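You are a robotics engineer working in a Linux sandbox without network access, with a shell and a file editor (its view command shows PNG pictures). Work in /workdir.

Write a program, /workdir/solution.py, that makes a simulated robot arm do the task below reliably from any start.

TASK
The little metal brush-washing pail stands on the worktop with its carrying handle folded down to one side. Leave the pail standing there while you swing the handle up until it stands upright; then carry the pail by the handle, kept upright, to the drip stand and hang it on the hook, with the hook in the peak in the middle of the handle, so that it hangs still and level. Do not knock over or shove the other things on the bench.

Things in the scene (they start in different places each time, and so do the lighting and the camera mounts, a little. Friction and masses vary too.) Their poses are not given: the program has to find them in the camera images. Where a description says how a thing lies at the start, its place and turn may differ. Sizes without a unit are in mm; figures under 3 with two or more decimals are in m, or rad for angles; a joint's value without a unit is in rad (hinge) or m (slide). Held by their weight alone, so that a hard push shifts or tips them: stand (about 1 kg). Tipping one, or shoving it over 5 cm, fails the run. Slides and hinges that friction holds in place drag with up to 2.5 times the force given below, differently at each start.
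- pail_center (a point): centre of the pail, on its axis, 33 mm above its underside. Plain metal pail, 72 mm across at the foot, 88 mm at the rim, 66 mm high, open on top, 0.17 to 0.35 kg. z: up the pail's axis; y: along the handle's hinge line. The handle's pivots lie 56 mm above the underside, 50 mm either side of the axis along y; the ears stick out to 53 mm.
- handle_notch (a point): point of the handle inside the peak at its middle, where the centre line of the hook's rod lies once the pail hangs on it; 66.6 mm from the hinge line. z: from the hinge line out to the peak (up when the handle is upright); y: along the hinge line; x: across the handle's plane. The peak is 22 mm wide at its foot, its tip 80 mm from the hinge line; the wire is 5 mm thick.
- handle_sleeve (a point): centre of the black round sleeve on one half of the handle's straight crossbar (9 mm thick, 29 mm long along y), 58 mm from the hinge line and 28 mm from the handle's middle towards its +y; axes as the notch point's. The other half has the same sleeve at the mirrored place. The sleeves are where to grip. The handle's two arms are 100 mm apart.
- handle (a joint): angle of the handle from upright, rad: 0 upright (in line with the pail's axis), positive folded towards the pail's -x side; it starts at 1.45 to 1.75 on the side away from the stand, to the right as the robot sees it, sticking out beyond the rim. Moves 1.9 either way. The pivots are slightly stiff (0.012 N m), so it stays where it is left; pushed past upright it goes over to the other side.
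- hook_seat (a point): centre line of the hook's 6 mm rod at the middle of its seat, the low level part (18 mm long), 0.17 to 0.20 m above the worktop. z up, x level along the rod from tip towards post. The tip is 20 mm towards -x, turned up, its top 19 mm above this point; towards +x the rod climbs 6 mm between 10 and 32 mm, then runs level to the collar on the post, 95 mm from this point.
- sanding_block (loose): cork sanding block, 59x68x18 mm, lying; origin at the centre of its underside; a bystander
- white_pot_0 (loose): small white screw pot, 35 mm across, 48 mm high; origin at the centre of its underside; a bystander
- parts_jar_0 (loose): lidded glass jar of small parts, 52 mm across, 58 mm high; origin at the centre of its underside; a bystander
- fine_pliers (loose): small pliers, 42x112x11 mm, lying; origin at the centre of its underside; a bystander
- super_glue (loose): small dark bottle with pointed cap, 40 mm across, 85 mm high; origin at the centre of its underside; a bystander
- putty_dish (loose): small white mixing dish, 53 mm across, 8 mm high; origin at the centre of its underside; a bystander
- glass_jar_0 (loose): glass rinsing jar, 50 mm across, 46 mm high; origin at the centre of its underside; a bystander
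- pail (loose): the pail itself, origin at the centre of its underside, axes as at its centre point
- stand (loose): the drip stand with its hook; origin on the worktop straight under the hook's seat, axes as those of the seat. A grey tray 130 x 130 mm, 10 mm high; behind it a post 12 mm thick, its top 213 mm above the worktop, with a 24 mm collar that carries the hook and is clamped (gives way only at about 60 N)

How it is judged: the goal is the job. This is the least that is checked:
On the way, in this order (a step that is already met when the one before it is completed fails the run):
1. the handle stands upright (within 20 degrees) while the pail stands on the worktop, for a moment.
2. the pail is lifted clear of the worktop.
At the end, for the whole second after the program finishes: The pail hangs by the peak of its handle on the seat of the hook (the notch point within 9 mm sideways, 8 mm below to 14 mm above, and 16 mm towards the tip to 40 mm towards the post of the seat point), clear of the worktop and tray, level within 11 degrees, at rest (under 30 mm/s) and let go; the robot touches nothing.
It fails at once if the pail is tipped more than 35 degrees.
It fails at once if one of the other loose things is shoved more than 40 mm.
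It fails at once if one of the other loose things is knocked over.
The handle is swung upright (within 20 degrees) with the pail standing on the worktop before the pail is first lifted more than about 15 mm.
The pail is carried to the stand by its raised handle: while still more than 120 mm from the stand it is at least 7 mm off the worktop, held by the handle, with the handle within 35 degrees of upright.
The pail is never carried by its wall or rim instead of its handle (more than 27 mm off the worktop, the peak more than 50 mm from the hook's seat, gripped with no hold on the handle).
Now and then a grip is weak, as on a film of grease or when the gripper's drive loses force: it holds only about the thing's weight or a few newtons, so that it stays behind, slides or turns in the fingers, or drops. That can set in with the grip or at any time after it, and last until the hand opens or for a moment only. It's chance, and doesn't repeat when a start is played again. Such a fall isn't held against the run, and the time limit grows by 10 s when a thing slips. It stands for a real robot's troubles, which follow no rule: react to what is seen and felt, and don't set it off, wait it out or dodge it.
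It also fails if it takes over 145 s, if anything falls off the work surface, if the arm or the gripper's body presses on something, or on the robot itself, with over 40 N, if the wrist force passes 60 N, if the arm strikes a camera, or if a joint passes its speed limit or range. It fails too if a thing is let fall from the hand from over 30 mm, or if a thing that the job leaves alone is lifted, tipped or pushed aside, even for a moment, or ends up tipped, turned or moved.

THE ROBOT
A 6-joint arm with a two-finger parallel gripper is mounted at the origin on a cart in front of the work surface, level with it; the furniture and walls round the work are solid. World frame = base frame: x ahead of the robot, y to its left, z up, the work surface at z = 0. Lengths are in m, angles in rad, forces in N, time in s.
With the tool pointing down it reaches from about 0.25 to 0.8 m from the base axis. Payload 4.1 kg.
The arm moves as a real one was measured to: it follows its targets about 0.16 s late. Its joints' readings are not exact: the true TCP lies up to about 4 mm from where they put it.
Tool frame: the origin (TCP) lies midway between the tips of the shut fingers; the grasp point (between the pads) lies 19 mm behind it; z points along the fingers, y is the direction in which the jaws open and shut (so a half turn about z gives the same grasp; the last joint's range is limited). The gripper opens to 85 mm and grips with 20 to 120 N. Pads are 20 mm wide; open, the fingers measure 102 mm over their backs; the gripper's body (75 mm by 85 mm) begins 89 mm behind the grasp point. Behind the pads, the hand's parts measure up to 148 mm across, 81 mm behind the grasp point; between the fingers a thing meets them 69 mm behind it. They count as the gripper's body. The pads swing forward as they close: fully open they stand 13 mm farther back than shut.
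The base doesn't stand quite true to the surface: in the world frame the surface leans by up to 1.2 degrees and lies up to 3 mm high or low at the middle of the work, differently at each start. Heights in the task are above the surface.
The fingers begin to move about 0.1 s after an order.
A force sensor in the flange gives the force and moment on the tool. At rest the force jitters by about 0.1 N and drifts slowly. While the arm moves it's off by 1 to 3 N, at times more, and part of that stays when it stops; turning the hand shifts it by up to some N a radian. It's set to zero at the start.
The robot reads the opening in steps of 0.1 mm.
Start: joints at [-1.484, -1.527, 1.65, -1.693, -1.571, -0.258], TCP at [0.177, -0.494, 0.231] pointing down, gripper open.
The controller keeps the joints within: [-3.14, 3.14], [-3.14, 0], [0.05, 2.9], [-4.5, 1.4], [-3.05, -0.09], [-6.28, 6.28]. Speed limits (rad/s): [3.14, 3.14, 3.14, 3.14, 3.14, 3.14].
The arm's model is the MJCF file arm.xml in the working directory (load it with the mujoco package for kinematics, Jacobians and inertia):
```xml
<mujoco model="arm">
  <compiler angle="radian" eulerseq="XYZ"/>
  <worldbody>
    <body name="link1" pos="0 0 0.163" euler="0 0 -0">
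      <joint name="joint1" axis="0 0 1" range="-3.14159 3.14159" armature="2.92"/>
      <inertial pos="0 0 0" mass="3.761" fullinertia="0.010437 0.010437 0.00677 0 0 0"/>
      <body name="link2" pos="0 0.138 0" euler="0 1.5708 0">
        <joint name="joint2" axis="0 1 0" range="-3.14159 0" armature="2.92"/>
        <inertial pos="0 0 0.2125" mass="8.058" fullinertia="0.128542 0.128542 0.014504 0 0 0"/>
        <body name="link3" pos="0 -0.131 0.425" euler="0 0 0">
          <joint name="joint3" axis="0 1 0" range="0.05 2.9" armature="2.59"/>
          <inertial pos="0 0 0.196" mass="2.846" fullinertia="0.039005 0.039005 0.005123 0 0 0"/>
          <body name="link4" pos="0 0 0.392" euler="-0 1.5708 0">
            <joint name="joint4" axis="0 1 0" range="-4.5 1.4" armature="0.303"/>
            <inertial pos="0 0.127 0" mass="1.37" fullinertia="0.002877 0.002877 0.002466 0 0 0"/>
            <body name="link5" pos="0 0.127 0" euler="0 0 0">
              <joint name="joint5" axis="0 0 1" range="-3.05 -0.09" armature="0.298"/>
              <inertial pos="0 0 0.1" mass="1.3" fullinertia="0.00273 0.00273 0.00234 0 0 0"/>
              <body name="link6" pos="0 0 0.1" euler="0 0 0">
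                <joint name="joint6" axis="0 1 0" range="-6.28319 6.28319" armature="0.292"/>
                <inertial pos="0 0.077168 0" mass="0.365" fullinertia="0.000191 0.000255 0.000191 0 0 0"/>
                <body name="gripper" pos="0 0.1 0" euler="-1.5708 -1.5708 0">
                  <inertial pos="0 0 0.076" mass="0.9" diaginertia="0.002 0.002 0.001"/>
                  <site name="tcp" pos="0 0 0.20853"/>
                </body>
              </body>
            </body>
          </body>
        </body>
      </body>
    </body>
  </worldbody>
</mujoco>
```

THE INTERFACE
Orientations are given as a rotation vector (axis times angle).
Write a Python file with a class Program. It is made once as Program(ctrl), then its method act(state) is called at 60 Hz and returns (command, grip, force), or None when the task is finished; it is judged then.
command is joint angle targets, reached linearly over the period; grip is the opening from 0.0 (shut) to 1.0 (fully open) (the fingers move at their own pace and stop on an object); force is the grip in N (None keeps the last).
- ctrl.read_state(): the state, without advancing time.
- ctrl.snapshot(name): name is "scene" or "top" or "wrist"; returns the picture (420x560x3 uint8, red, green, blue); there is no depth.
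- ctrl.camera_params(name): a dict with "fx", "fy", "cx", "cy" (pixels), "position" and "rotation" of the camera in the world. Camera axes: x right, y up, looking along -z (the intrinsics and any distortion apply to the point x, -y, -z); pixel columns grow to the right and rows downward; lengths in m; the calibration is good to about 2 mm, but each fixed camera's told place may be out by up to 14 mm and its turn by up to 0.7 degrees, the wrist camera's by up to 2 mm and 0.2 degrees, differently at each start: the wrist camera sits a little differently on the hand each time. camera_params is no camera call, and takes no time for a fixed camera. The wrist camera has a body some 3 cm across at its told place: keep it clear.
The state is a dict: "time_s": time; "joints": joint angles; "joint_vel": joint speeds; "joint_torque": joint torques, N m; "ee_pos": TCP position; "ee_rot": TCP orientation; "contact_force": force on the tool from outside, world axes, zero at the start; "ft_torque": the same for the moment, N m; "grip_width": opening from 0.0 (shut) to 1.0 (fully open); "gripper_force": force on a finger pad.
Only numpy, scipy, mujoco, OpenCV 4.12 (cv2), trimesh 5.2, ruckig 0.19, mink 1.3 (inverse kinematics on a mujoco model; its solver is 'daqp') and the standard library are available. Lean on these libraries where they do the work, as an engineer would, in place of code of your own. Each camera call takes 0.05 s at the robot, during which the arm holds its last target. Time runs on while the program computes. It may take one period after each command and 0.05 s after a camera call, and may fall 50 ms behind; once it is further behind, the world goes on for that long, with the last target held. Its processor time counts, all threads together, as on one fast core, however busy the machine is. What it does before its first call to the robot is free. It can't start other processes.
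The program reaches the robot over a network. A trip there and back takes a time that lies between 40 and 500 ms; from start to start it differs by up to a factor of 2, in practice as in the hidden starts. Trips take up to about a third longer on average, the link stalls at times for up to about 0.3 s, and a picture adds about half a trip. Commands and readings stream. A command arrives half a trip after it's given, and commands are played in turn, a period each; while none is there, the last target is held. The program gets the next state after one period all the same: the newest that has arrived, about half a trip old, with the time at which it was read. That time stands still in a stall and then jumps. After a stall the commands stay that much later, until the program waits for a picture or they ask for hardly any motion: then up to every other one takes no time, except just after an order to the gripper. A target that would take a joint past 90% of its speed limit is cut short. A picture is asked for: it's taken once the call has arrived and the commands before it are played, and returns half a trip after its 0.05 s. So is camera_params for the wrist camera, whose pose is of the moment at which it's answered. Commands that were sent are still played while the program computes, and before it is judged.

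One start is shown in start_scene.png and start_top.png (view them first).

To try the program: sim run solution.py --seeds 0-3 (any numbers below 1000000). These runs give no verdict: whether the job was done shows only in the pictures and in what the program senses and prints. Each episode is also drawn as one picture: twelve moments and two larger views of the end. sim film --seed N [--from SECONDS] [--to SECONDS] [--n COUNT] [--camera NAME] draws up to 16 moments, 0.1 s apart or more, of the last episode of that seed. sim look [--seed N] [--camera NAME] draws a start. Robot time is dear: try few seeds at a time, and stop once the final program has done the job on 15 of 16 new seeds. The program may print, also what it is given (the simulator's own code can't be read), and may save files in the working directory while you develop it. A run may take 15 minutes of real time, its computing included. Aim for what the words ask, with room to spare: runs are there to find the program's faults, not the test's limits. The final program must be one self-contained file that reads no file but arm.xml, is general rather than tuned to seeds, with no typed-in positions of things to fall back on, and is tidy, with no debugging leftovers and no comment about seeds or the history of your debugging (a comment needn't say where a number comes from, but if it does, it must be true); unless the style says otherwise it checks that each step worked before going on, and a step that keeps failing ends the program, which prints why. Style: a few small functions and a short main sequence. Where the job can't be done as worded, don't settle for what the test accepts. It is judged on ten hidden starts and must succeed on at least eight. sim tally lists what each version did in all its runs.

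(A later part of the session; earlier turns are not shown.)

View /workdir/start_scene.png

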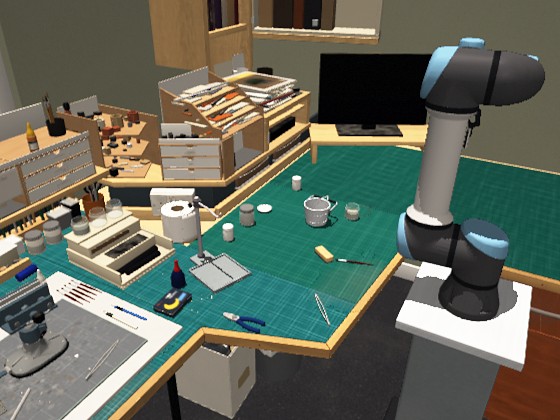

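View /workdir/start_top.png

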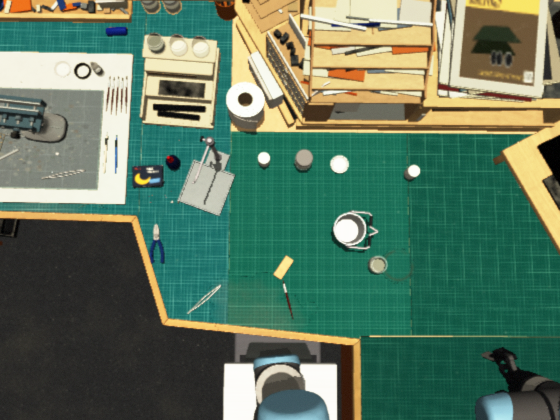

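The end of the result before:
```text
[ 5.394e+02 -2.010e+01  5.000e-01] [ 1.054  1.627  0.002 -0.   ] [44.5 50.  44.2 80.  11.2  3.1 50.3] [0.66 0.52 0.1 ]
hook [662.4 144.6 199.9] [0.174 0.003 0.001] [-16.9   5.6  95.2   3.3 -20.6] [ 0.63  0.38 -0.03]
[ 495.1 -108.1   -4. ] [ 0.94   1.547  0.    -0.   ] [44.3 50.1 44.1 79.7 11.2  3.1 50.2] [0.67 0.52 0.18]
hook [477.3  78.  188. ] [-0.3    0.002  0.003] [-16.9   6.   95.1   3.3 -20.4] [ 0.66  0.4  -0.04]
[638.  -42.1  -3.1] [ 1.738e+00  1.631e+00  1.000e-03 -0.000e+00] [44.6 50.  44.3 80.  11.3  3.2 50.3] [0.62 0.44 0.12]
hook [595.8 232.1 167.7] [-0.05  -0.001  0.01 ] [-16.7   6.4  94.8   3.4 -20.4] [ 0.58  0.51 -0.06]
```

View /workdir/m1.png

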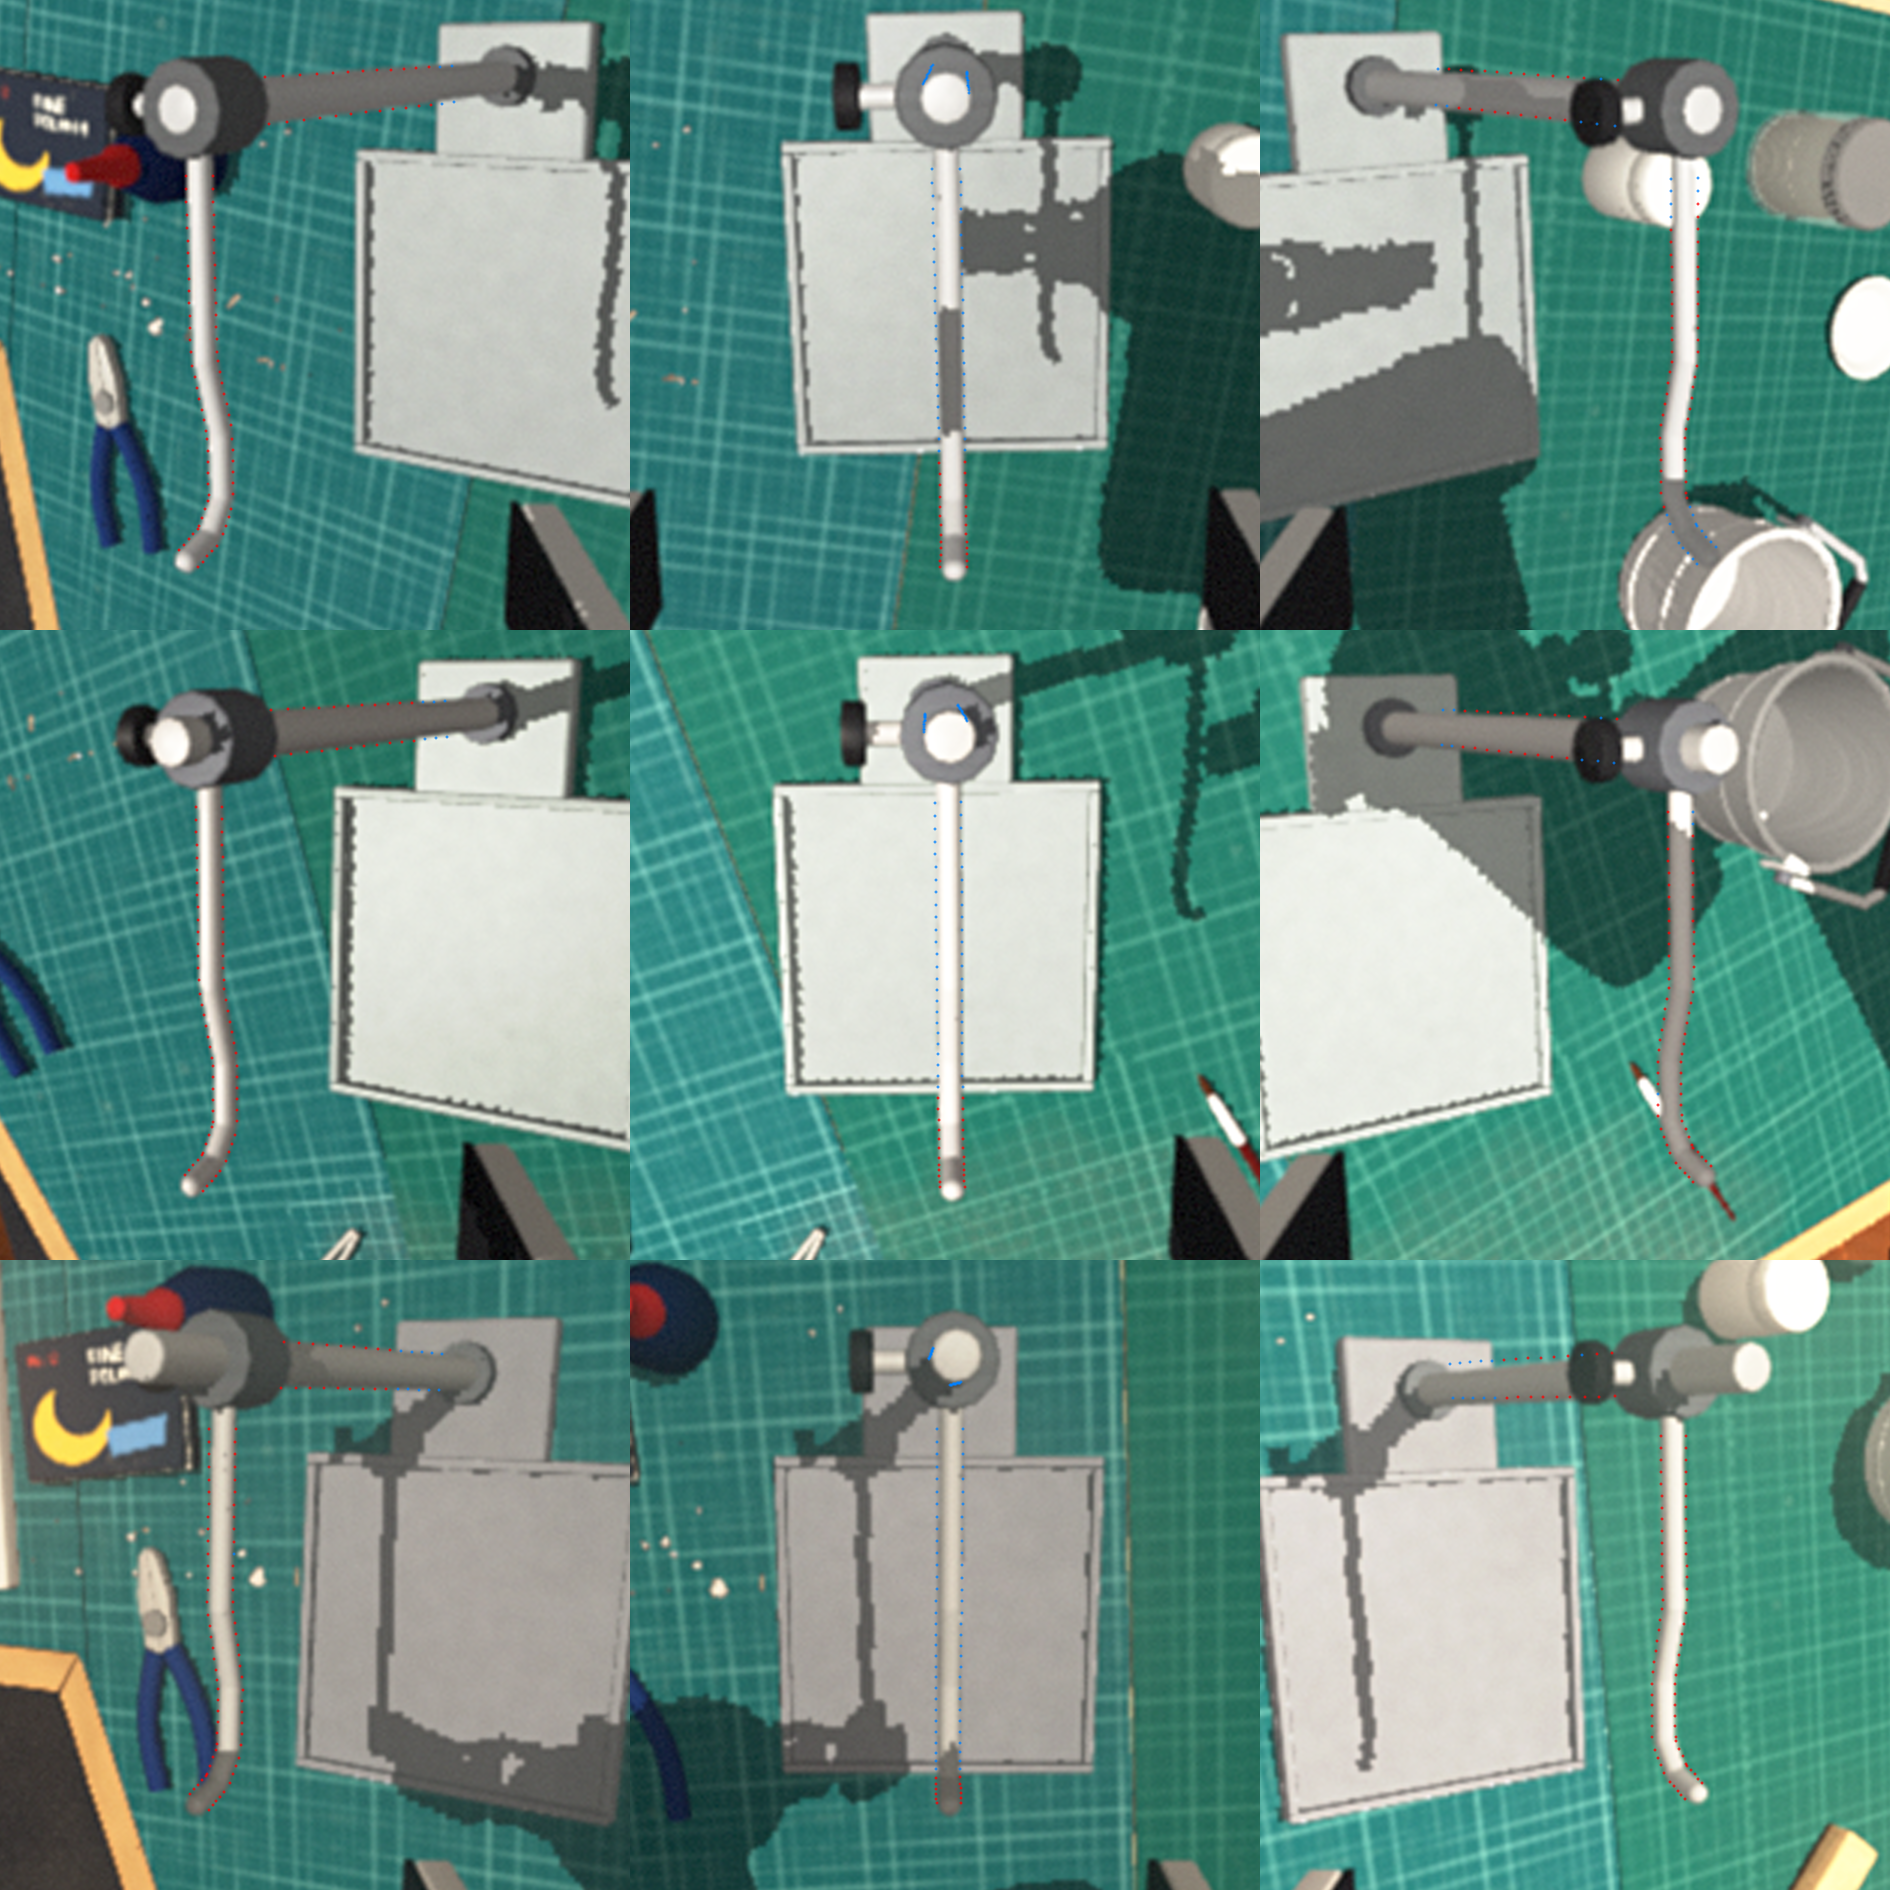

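```bash
cd /workdir; cat > solution.py <<'E'
"""Swing the pail's handle up, carry the pail by it and hang it on the drip stand's hook.

The top camera finds things roughly; wire-frame models fitted to wrist pictures place them.
Motions are generators that yield one command a period and are sent the next state.
"""
from itertools import product

import cv2
import mink
import mujoco
import numpy as np
from scipy.ndimage import map_coordinates
from scipy.optimize import least_squares
from scipy.spatial.transform import Rotation

MM, DT = 1e-3, 1 / 60
UP = np.array([0.0, 0.0, 1.0])
DOWN = np.diag([1.0, -1.0, -1.0])  # tool pointing down, camera on the +x side

HINGE_Z, CROSSBAR, NOTCH = 56 * MM, 58 * MM, 66.6 * MM
SLEEVE_Y, SLEEVE_R = 28 * MM, 4.5 * MM
STROKE, PAD_RETREAT, GRASP_DEPTH = 85 * MM, 13 * MM, 17 * MM
TRAVEL_Z = 0.26  # the fingertips clear the stand's post at this height
CARRY_LIFT = 0.07  # the pail clears the jars at this height
GRIP_FORCE = 100.0
METAL, BLACK = 0, 1


class Retry(Exception):
    """A step did not work."""


def rot(axes, angles):
    return Rotation.from_euler(axes, angles).as_matrix()


def unit(v):
    return v / (np.linalg.norm(v, axis=-1, keepdims=True) + 1e-12)


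def ramp(x, lo, hi):
    return np.clip((x - lo) / (hi - lo), 0, 1)


# ---------------------------------------------------------------- models

def wire(corners, radius, colour=METAL, step=4):
    """Samples along a round wire given in mm: rows of point, direction, radius, colour."""
    corners = np.array(corners, float)
    rows = []
    for a, b in zip(corners, corners[1:]):
        n = max(1, round(np.linalg.norm(b - a) / step))
        rows += [[*(a + (b - a) * t) * MM, *unit(b - a), radius * MM, colour]
                 for t in (np.arange(n) + 0.5) / n]
    return np.array(rows)


def placed(wires, turn, pos):
    return np.hstack([wires[:, :3] @ turn.T + pos, wires[:, 3:6] @ turn.T, wires[:, 6:]])


RIM = wire([(44 * np.cos(a), 44 * np.sin(a), 66) for a in np.linspace(0, 2 * np.pi, 61)], 2)
HANDLE = np.vstack([part for s in (1, -1) for part in (
    wire([(0, 50 * s, 6), (0, 50 * s, 50), (0, 44 * s, 58)], 2.5),
    wire([(0, 10 * s, 60), (0, 0, 80)], 2.5),
    wire([(0, 15 * s, 58), (0, 41 * s, 58)], 4.5, BLACK, step=2))])
HOOK = np.vstack([
    wire([(-20, 0, 16), (-17, 0, 6), (-9, 0, 0), (10, 0, 0), (32, 0, 6), (80, 0, 6)], 3, step=3),
    wire([(95, 0, -130), (95, 0, -20)], 6, step=8)])


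def frame(pose):
    """Axes and origin of a pose that begins x, y, z, yaw, roll, pitch."""
    return rot("ZXY", pose[3:6]), pose[:3]


def hook_wires(pose):
    return placed(HOOK, *frame(pose))


def pail_wires(pose):
    """The pose's seventh number is the handle's angle."""
    handle = placed(HANDLE, rot("y", -pose[6]), HINGE_Z * UP)
    return placed(np.vstack([RIM, handle]), *frame(pose))


def handle_point(pail, radius, y=0.0):
    axes, origin = frame(pail)
    return origin + axes @ (HINGE_Z * UP + rot("y", -pail[6]) @ [0, y, radius])


# ---------------------------------------------------------------- vision

class View:
    """A picture, as soft masks of grey metal and of black, and the camera that took it."""

    def __init__(self, image, lens, pos, axes):
        self.focal = np.array([lens["fx"], lens["fy"]])
        self.centre = np.array([lens["cx"], lens["cy"]])
        self.pos, self.axes = pos, axes * [1, -1, -1]
        r, g, b = cv2.split(cv2.GaussianBlur(image.astype(np.float32), (0, 0), 0.6))
        not_green, not_wood = ramp(r / (g + 4), 0.55, 0.85), ramp(b / (r + 4), 0.62, 0.74)
        self.masks = np.stack([not_green * not_wood * ramp(g, 45, 65),
                               ramp(r / (g + 4), 0.45, 0.75) * ramp(g, 125, 65)])

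    def project(self, points):
        p = (points - self.pos) @ self.axes
        return p[..., :2] / p[..., 2:] * self.focal + self.centre

    def sample(self, colour, px):
        layer = np.broadcast_to(colour, px.shape[:-1])
        return map_coordinates(self.masks, [layer, px[..., 1], px[..., 0]], order=1)

    def outline(self, wires):
        """Pixels on both edges of the wires, and the outward direction at each."""
        side = unit(np.cross(wires[..., 3:6], wires[..., :3] - self.pos))
        side = np.stack([side, -side])
        edge = wires[..., :3] + wires[..., 6:7] * side
        px = self.project(edge)
        return px, unit(self.project(edge + MM * side) - px)

    def contrast(self, wires, gap=3):
        px, out = self.outline(wires)
        inside, outside = (self.sample(wires[..., 7], px + s * gap * out) for s in (-1, 1))
        return np.maximum(inside - outside, 0).mean(axis=(0, -1))

    def edges(self, wires, reach):
        """The edges seen within `reach` pixels of the outline: pixel, direction, found."""
        px, out = self.outline(wires)
        steps = np.arange(-reach - 1, reach + 1.1, 0.5)
        profile = self.sample(wires[:, 7:], px[..., None, :] + steps[:, None] * out[..., None, :])
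        drop, steps = np.maximum(profile[..., :-4] - profile[..., 4:], 0), steps[2:-2]
        best = steps[np.argmax(drop * (1 - 0.5 * abs(steps) / reach), -1)]
        drop *= abs(steps - best[..., None]) <= 1.5
        shift = (drop * steps).sum(-1) / (drop.sum(-1) + 1e-9)
        shift -= 0.4 * (wires[:, 7] == METAL)  # bright metal bleeds into its background
        return px + shift[..., None] * out, out, drop.max(-1) > 0.35


def search(model, poses, views):
    """The pose at which the model stands out best."""
    poses = np.array(poses)
    wires = np.array([model(p) for p in poses])
    return poses[np.argmax(sum(v.contrast(wires) for v in views))]


def fit(model, guess, spread, views):
    """Pull the model's outline onto the edges; returns the pose and the share that matches."""
    def misfit(pose):
        wires = model(pose)
        return np.concatenate([((v.outline(wires)[0] - px) * out).sum(-1)[found]
                               for v, (px, out, found) in zip(views, seen)])

    def residuals(pose):
        return np.r_[np.arctan(3 * misfit(pose) / reach) * reach / 6, (pose - guess) / spread]

    pose = guess
    for reach in (8, 5, 3, 2.5, 2.5):
        seen = [v.edges(model(pose), reach) for v in views]
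        pose = least_squares(residuals, pose, x_scale="jac", max_nfev=5).x
    return pose, np.sum(abs(misfit(pose)) < 1.2) / (2 * len(model(pose)) * len(views))


def find_patch(view, z, size, yaws=None, avoid=None):
    """Best grey disc (or square, at one of `yaws`) on the mat at height z: x, y, yaw."""
    cell = 3 * MM
    x, y = np.meshgrid(np.arange(0.22, 0.78, cell), np.arange(-0.42, 0.48, cell), indexing="ij")
    plan = view.sample(METAL, view.project(np.dstack([x, y, np.full_like(x, z)])))
    offsets = np.mgrid[-40:41, -40:41].transpose(1, 2, 0) * cell
    candidates = []
    for yaw in [0.0] if yaws is None else yaws:
        r = np.linalg.norm(offsets @ rot("z", yaw)[:2, :2], 2 if yaws is None else np.inf, axis=-1)
        inside, around = r < size / 2, abs(r - size / 2 - 0.014) < 0.009
        score = cv2.filter2D(plan, -1, inside / inside.sum() - around / around.sum())
        if avoid is not None:
            score[np.hypot(x - avoid[0], y - avoid[1]) < 0.07] = 0
        best = score.argmax()
        candidates.append((score.flat[best], x.flat[best], y.flat[best], yaw))
    if max(candidates)[0] < 0.45:
        raise Retry(f"no grey thing {size / MM:.0f} mm across is in sight")
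    return max(candidates)[1:]


# ---------------------------------------------------------------- robot

class Robot:
    def __init__(self, ctrl):
        self.config = mink.Configuration(mujoco.MjModel.from_xml_path("arm.xml"))
        self.task = mink.FrameTask("tcp", "site", position_cost=1.0, orientation_cost=1.0)
        self.ctrl, self.state = ctrl, ctrl.read_state()
        self.config.update(self.state["joints"])
        tcp = self.config.get_transform_frame_to_world("tcp", "site")
        self.pos, self.axes = tcp.translation(), tcp.rotation().as_matrix()
        self.opening = 1.0
        self.top, self.wrist = ctrl.camera_params("top"), ctrl.camera_params("wrist")
        self.eye_pos = self.axes.T @ (self.wrist["position"] - self.pos)
        self.eye_axes = self.axes.T @ Rotation.from_rotvec(self.wrist["rotation"]).as_matrix()

    @property
    def width(self):
        return self.state["grip_width"] * STROKE

    def step(self, pos, axes):
        self.pos, self.axes = pos, axes
        self.task.set_target(mink.SE3.from_rotation_and_translation(mink.SO3.from_matrix(axes), pos))
        for _ in range(2):
            self.config.integrate_inplace(mink.solve_ik(self.config, [self.task], 1, "daqp", 1e-5), 1)
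        self.state = yield self.config.q.copy(), self.opening, GRIP_FORCE

    def follow(self, path, seconds, check=None):
        """Run along path(0..1) -> (position, axes) with a smooth start and stop."""
        for t in np.linspace(0, 1, round(seconds / DT) + 1)[1:]:
            yield from self.step(*path(t**3 * (10 - 15 * t + 6 * t**2)))
            if check:
                check()

    def move(self, pos, axes=None, speed=0.25, check=None):
        start, base = self.pos, self.axes
        turn = Rotation.from_matrix((base if axes is None else axes) @ base.T).as_rotvec()
        distance = np.linalg.norm(pos - start)
        seconds = max(distance / speed, np.linalg.norm(turn) / 0.9, 2 * distance**0.5, 0.3)
        yield from self.follow(lambda s: (start + s * (pos - start),
                                          Rotation.from_rotvec(s * turn).as_matrix() @ base), seconds, check)

    def wait(self, seconds):
        """Hold still; returns the mean force felt."""
        forces = []
        for _ in range(round(seconds / DT)):
            yield from self.step(self.pos, self.axes)
            forces.append(self.state["contact_force"])
        return np.mean(forces, axis=0)

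    def settle(self):
        """Hold still until the readings show the arm at its target."""
        for _ in range(40):
            yield from self.wait(0.05)
            if np.linalg.norm(self.state["ee_pos"] - self.pos) < 0.2 * MM:
                return
        raise Retry("the arm does not reach its target")

    def rise(self):
        if self.pos[2] < TRAVEL_Z:
            yield from self.move(np.r_[self.pos[:2], TRAVEL_Z])

    def look_from_top(self):
        return View(self.ctrl.snapshot("top"), self.top, self.top["position"],
                    Rotation.from_rotvec(self.top["rotation"]).as_matrix())

    def look(self):
        yield from self.wait(0.35)
        return View(self.ctrl.snapshot("wrist"), self.wrist, self.pos + self.axes @ self.eye_pos,
                    self.axes @ self.eye_axes)

    def survey(self, target, stations):
        """Wrist pictures of a point, one for each tool orientation, from above the stand's height."""
        views = []
        for axes in stations:
            sight = axes @ self.eye_axes @ [0, 0.08, -1]
            ahead = target - axes @ self.eye_pos
            yield from self.move(ahead + sight * (TRAVEL_Z - ahead[2]) / sight[2], axes)
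            views.append((yield from self.look()))
        return views


# ---------------------------------------------------------------- the job

def hook_stations(yaw):
    """From the hook's right and left, the hand turned as it will be when hanging the pail."""
    return [rot("ZYX", [yaw + np.pi / 2, pitch, 0.2]) @ DOWN for pitch in (-0.75, 0.25)]


def locate_hook(robot):
    x, y, yaw = find_patch(robot.look_from_top(), 0.01, 0.128, np.radians(np.arange(-42, 43, 3)))
    middle = np.array([x, y, 0.17]) + rot("z", yaw) @ [0.03, 0, 0]
    views = yield from robot.survey(middle, hook_stations(yaw))
    near = np.arange(-36, 37, 4) * MM
    guess = search(hook_wires, [(x + dx, y + dy, z, yaw, 0, 0) for dx, dy, z in
                                product(near[::2], near, np.arange(0.16, 0.212, 0.005))], views)
    hook, match = fit(hook_wires, guess, [0.02, 0.02, 0.02, 0.1, 0.01, 0.01], views)
    if match < 0.35:
        raise Retry("the hook cannot be made out")
    return hook


def locate_pail(robot, x, y, yaw=np.pi / 2):
    """The pail near x, y; of its two equal descriptions, the one with +y towards the robot."""
    stations = [rot("ZYX", [yaw - np.pi / 2, -0.15, lean]) @ DOWN for lean in (0.45, -0.15)]
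    views = yield from robot.survey(np.array([x, y, 0.07]), stations)
    near = np.arange(-45, 46, 3) * MM
    origin = search(lambda p: placed(RIM, np.eye(3), p),
                    [(x + dx, y + dy, 0) for dx, dy in product(near, near)], views)
    guess = search(pail_wires, [(*origin, a, 0, 0, fold) for a, fold in
                                product(np.arange(0, np.pi, 0.08), np.arange(-1.9, 1.91, 0.1))], views)
    pail, match = fit(pail_wires, guess, [0.02, 0.02, 0.01, 0.3, 0.01, 0.01, 0.3], views)
    if match < 0.25:
        raise Retry("the pail cannot be made out")
    return pail


def swing_handle(robot, pail):
    """Push the near sleeve round its arc with one pad of the open hand, which leans with it."""
    side, start = np.sign(pail[6]), pail[6]

    def hand(fold, gap=0.0, back=0.0):
        axes = frame(pail)[0] @ rot("YZ", [-0.4 * fold, -np.pi / 2]) @ DOWN
        depth = 10 * MM + 0.6 * SLEEVE_R * abs(fold)  # the sleeve rolls towards the fingertip
        offset = [0, -side * (STROKE / 2 - SLEEVE_R - gap), PAD_RETREAT + depth - back]
        return handle_point(np.r_[pail[:6], fold], CROSSBAR, SLEEVE_Y) + axes @ offset, axes

    yield from robot.move(*hand(start, gap=6 * MM, back=0.07))
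    yield from robot.move(*hand(start, gap=6 * MM), speed=0.08)
    yield from robot.move(*hand(start), speed=0.01)
    yield from robot.follow(lambda s: hand(start * (1 - s)), 1 + 1.6 * abs(start))
    yield from robot.wait(0.2)
    yield from robot.move(*hand(0, gap=8 * MM), speed=0.02)
    yield from robot.rise()


def raise_handle(robot, x, y):
    """Returns the pail once it is seen standing with its handle upright."""
    pail = yield from locate_pail(robot, x, y)
    for _ in range(3):
        if abs(pail[6]) < 0.17:
            return pail
        yield from swing_handle(robot, pail)
        pail = yield from locate_pail(robot, pail[0], pail[1], pail[3])
    raise Retry("the handle does not stay upright")


def check_grip(robot):
    if abs(robot.width - 2 * SLEEVE_R) > 2.5 * MM:
        raise Retry("the sleeve is not between the fingers")


def grip_sleeve(robot, pail):
    """Shut the fingers where the sleeve is when upright, which also trues the handle."""
    axes = frame(pail)[0] @ rot("z", -np.pi / 2) @ DOWN
    pos = handle_point(np.r_[pail[:6], 0], CROSSBAR, SLEEVE_Y) + GRASP_DEPTH * axes[:, 2]
    robot.opening = 0.5
    yield from robot.move(pos + 0.06 * UP, axes)
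    yield from robot.move(pos, speed=0.08)
    for robot.opening in np.linspace(0.5, 0, 60):
        yield from robot.wait(DT)
    yield from robot.wait(0.9)
    check_grip(robot)


def notch_in_hand(robot):
    """Where the notch is in the tool frame, after a look that the pail has not slipped."""
    view = yield from robot.look()
    axes = robot.axes @ DOWN @ rot("z", np.pi / 2)
    origin = robot.pos - axes @ [0, SLEEVE_Y, HINGE_Z + CROSSBAR - GRASP_DEPTH]
    guess = np.r_[origin, Rotation.from_matrix(axes).as_euler("ZXY"), 0]
    pail, match = fit(pail_wires, guess, [0.003, 0.003, 0.001, 0.02, 0.005, 0.005, 0.05], [view])
    if match < 0.12 or np.linalg.norm(pail[:3] - origin) > 6 * MM:
        raise Retry("the pail has slipped in the fingers")
    return robot.axes.T @ (handle_point(pail, NOTCH) - robot.pos)


def hang(robot, hook):
    """Carry the pail to the hook's tip, thread the handle over it and lower the peak onto the seat."""
    stand, seat = frame(hook)
    axes = rot("z", hook[3] + np.pi / 2) @ DOWN
    held = lambda: check_grip(robot)
    yield from robot.move(robot.pos + CARRY_LIFT * UP, speed=0.08, check=held)
    notch = yield from notch_in_hand(robot)
    seated = seat - axes @ notch
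    before = seated + stand @ [-0.12, 0, 0]
    yield from robot.move(np.r_[before[:2], robot.pos[2]], axes, speed=0.15, check=held)
    yield from robot.move(seated + stand @ [-0.1, 0, 0.036], speed=0.1, check=held)
    seated = seat - axes @ (yield from notch_in_hand(robot))
    yield from robot.move(seated + stand @ [0, 0, 0.036], speed=0.08, check=held)
    yield from robot.move(seated + 5 * MM * UP, speed=0.04, check=held)
    yield from robot.settle()
    rest = yield from robot.wait(0.3)
    while robot.state["contact_force"][2] - rest[2] < 4 and robot.pos[2] > seated[2] - 6 * MM:
        yield from robot.step(robot.pos - 3 * MM * DT * UP, axes)
    yield from robot.move(np.array(robot.state["ee_pos"]))
    yield from robot.wait(1.0)


def let_go(robot):
    for robot.opening in np.r_[np.linspace(0.08, 0.16, 60), np.linspace(0.16, 0.45, 30)]:
        yield from robot.wait(DT)
    yield from robot.wait(0.4)
    yield from robot.move(robot.pos + 0.05 * UP, speed=0.06)
    robot.opening = 1.0
    yield from robot.rise()


def main(robot):
    x, y, _ = find_patch(robot.look_from_top(), 0.06, 0.088)
    yield from robot.rise()
    hook = yield from locate_hook(robot)
    pail = yield from raise_handle(robot, x, y)
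    yield from grip_sleeve(robot, pail)
    yield from hang(robot, hook)
    yield from let_go(robot)
    for _ in range(2):
        yield from robot.survey(hook[:3] - 0.03 * UP, hook_stations(hook[3])[::-1])


class Program:
    def __init__(self, ctrl):
        self.job = main(Robot(ctrl))
        self.started = False

    def act(self, state):
        try:
            command = self.job.send(state if self.started else None)
        except StopIteration:
            return None
        except Retry as why:
            print("gave up:", why)
            return None
        self.started = True
        return command
E
cat > dev/wrap.py <<'E'

# ---- development logging
import pickle, inspect
LOG={'views':[],'fits':[],'trace':[],'marks':[]}
np.set_printoptions(precision=4,suppress=True,linewidth=200)
_R=[None]
def _t(): return round(_R[0].state['time_s'],2) if _R[0] else 0
_vi=View.__init__
def _v(s,image,lens,pos,axes):
    _vi(s,image,lens,pos,axes); s.id=len(LOG['views']); LOG['views'].append((image,lens,pos,axes,_t()))
View.__init__=_v
_fit=fit
def fit(model,guess,spread,views,*a,**k):
    r=_fit(model,guess,spread,views,*a,**k)
    print(_t(),'fit',model.__name__,(r[0][:3]*1e3).round(1),r[0][3:].round(3),'match %.2f'%r[1],'d',((r[0]-guess)[:3]*1e3).round(1))
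    LOG['fits'].append((model.__name__,guess,spread,[v.id for v in views],r,model(r[0]))); return r
def _wrap(n):
    f=globals()[n]
    def g(*a,**k):
        LOG['marks'].append((_t(),n,len(LOG['trace'])))
        try: r=yield from f(*a,**k)
        except Retry as e: print(_t(),n,'RETRY',e); raise
        if n in('notch_in_hand',): print(_t(),n,np.round(r*1e3,1))
        return r
    globals()[n]=g
for _n,_f in list(globals().items()):
    if inspect.isgeneratorfunction(_f) and _n!='main': _wrap(_n)
_ri=Robot.__init__
def _r(s,c): _ri(s,c); _R[0]=s
Robot.__init__=_r
_act=Program.act
def act(s,st):
    c=_act(s,st); R=_R[0]
    LOG['trace'].append(np.r_[st['time_s'],st['ee_pos'],st['contact_force'],st['ft_torque'],st['grip_width']*85,st['gripper_force'],R.pos,R.opening,st['joints']])
    if c is None:
        name='data/r_%d_%d.pkl'%(R.top['position'][0]*1e4,R.top['position'][1]*1e4)
        print(name,[(t,n) for t,n,_ in LOG['marks']], 'min q3 %.2f'%min(t[18] for t in LOG['trace'])); pickle.dump(LOG,open(name,'wb'))
    return c
Program.act=act
E
cat solution.py dev/wrap.py > dbg.py
cat > dev/t4.py <<'E'
import sys; sys.path.insert(0,'.')
from solution import *
# reach of the survey stations and direction checks
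class C:
    def read_state(s): return dict(joints=np.array([-1.484, -1.527, 1.65, -1.693, -1.571, -0.258]))
    def camera_params(s,n): return {'fx': 404.77, 'fy': 404.77, 'cx': 281.5, 'cy': 213.5, 'position': np.array([ 0.19944296, -0.57198939,  0.42003227]), 'rotation': np.array([-0.06492903,  0.37673019, -2.77308797])}
    def snapshot(s,n): return np.zeros((420,560,3),'u1')
for x,y,yaw in [(.68,.15,.3),(.66,.3,.3),(.66,.3,-.3),(.46,.08,0)]:
    r=Robot(C()); tg=np.array([x+.03,y,.17]); g=r.survey(tg,hook_stations(yaw)); Q=[]
    try:
        c=next(g)
        while 1: Q.append(c[0]); c=g.send({'contact_force':np.zeros(3)})
    except StopIteration as e: V=e.value
    Q=np.array(Q); print(len(Q)/60,Q.min(0).round(2),Q.max(0).round(2),abs(np.diff(Q,axis=0)).max()*60,[( (v.pos-tg).round(3),v.project(tg).round()) for v in V])
E
python dev/t4.py
```

```text
5.266666666666667 [-1.48 -1.58  0.05 -1.72 -1.86 -0.26] [ 0.13 -0.47  1.71 -0.4  -1.11  4.59] 6.885144648330619 [(array([ 0.114, -0.147,  0.28 ]), array([281., 181.])), (array([0.018, 0.129, 0.249]), array([281., 181.]))]
5.416666666666667 [-1.48 -1.63  0.05 -1.72 -1.84 -0.26] [ 0.32 -0.48  1.75 -0.43 -1.01  4.78] 4.82327561582075 [(array([ 0.114, -0.147,  0.28 ]), array([281., 181.])), (array([0.018, 0.129, 0.249]), array([281., 181.]))]
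5.216666666666667 [-1.48 -1.79  0.05 -1.69 -1.67 -1.67] [ 0.25 -0.54  1.88 -0.79 -0.82 -0.26] 7.478207344287435 [(array([ 0.011, -0.186,  0.28 ]), array([281., 181.])), (array([0.087, 0.096, 0.249]), array([281., 181.]))]
5.033333333333333 [-1.48 -1.65  1.31 -1.69 -1.81 -2.41] [ 0.03 -1.25  1.73 -0.99 -1.12 -0.26] 1.529324349850243 [(array([ 0.066, -0.174,  0.28 ]), array([281., 181.])), (array([0.055, 0.118, 0.249]), array([281., 181.]))]
```

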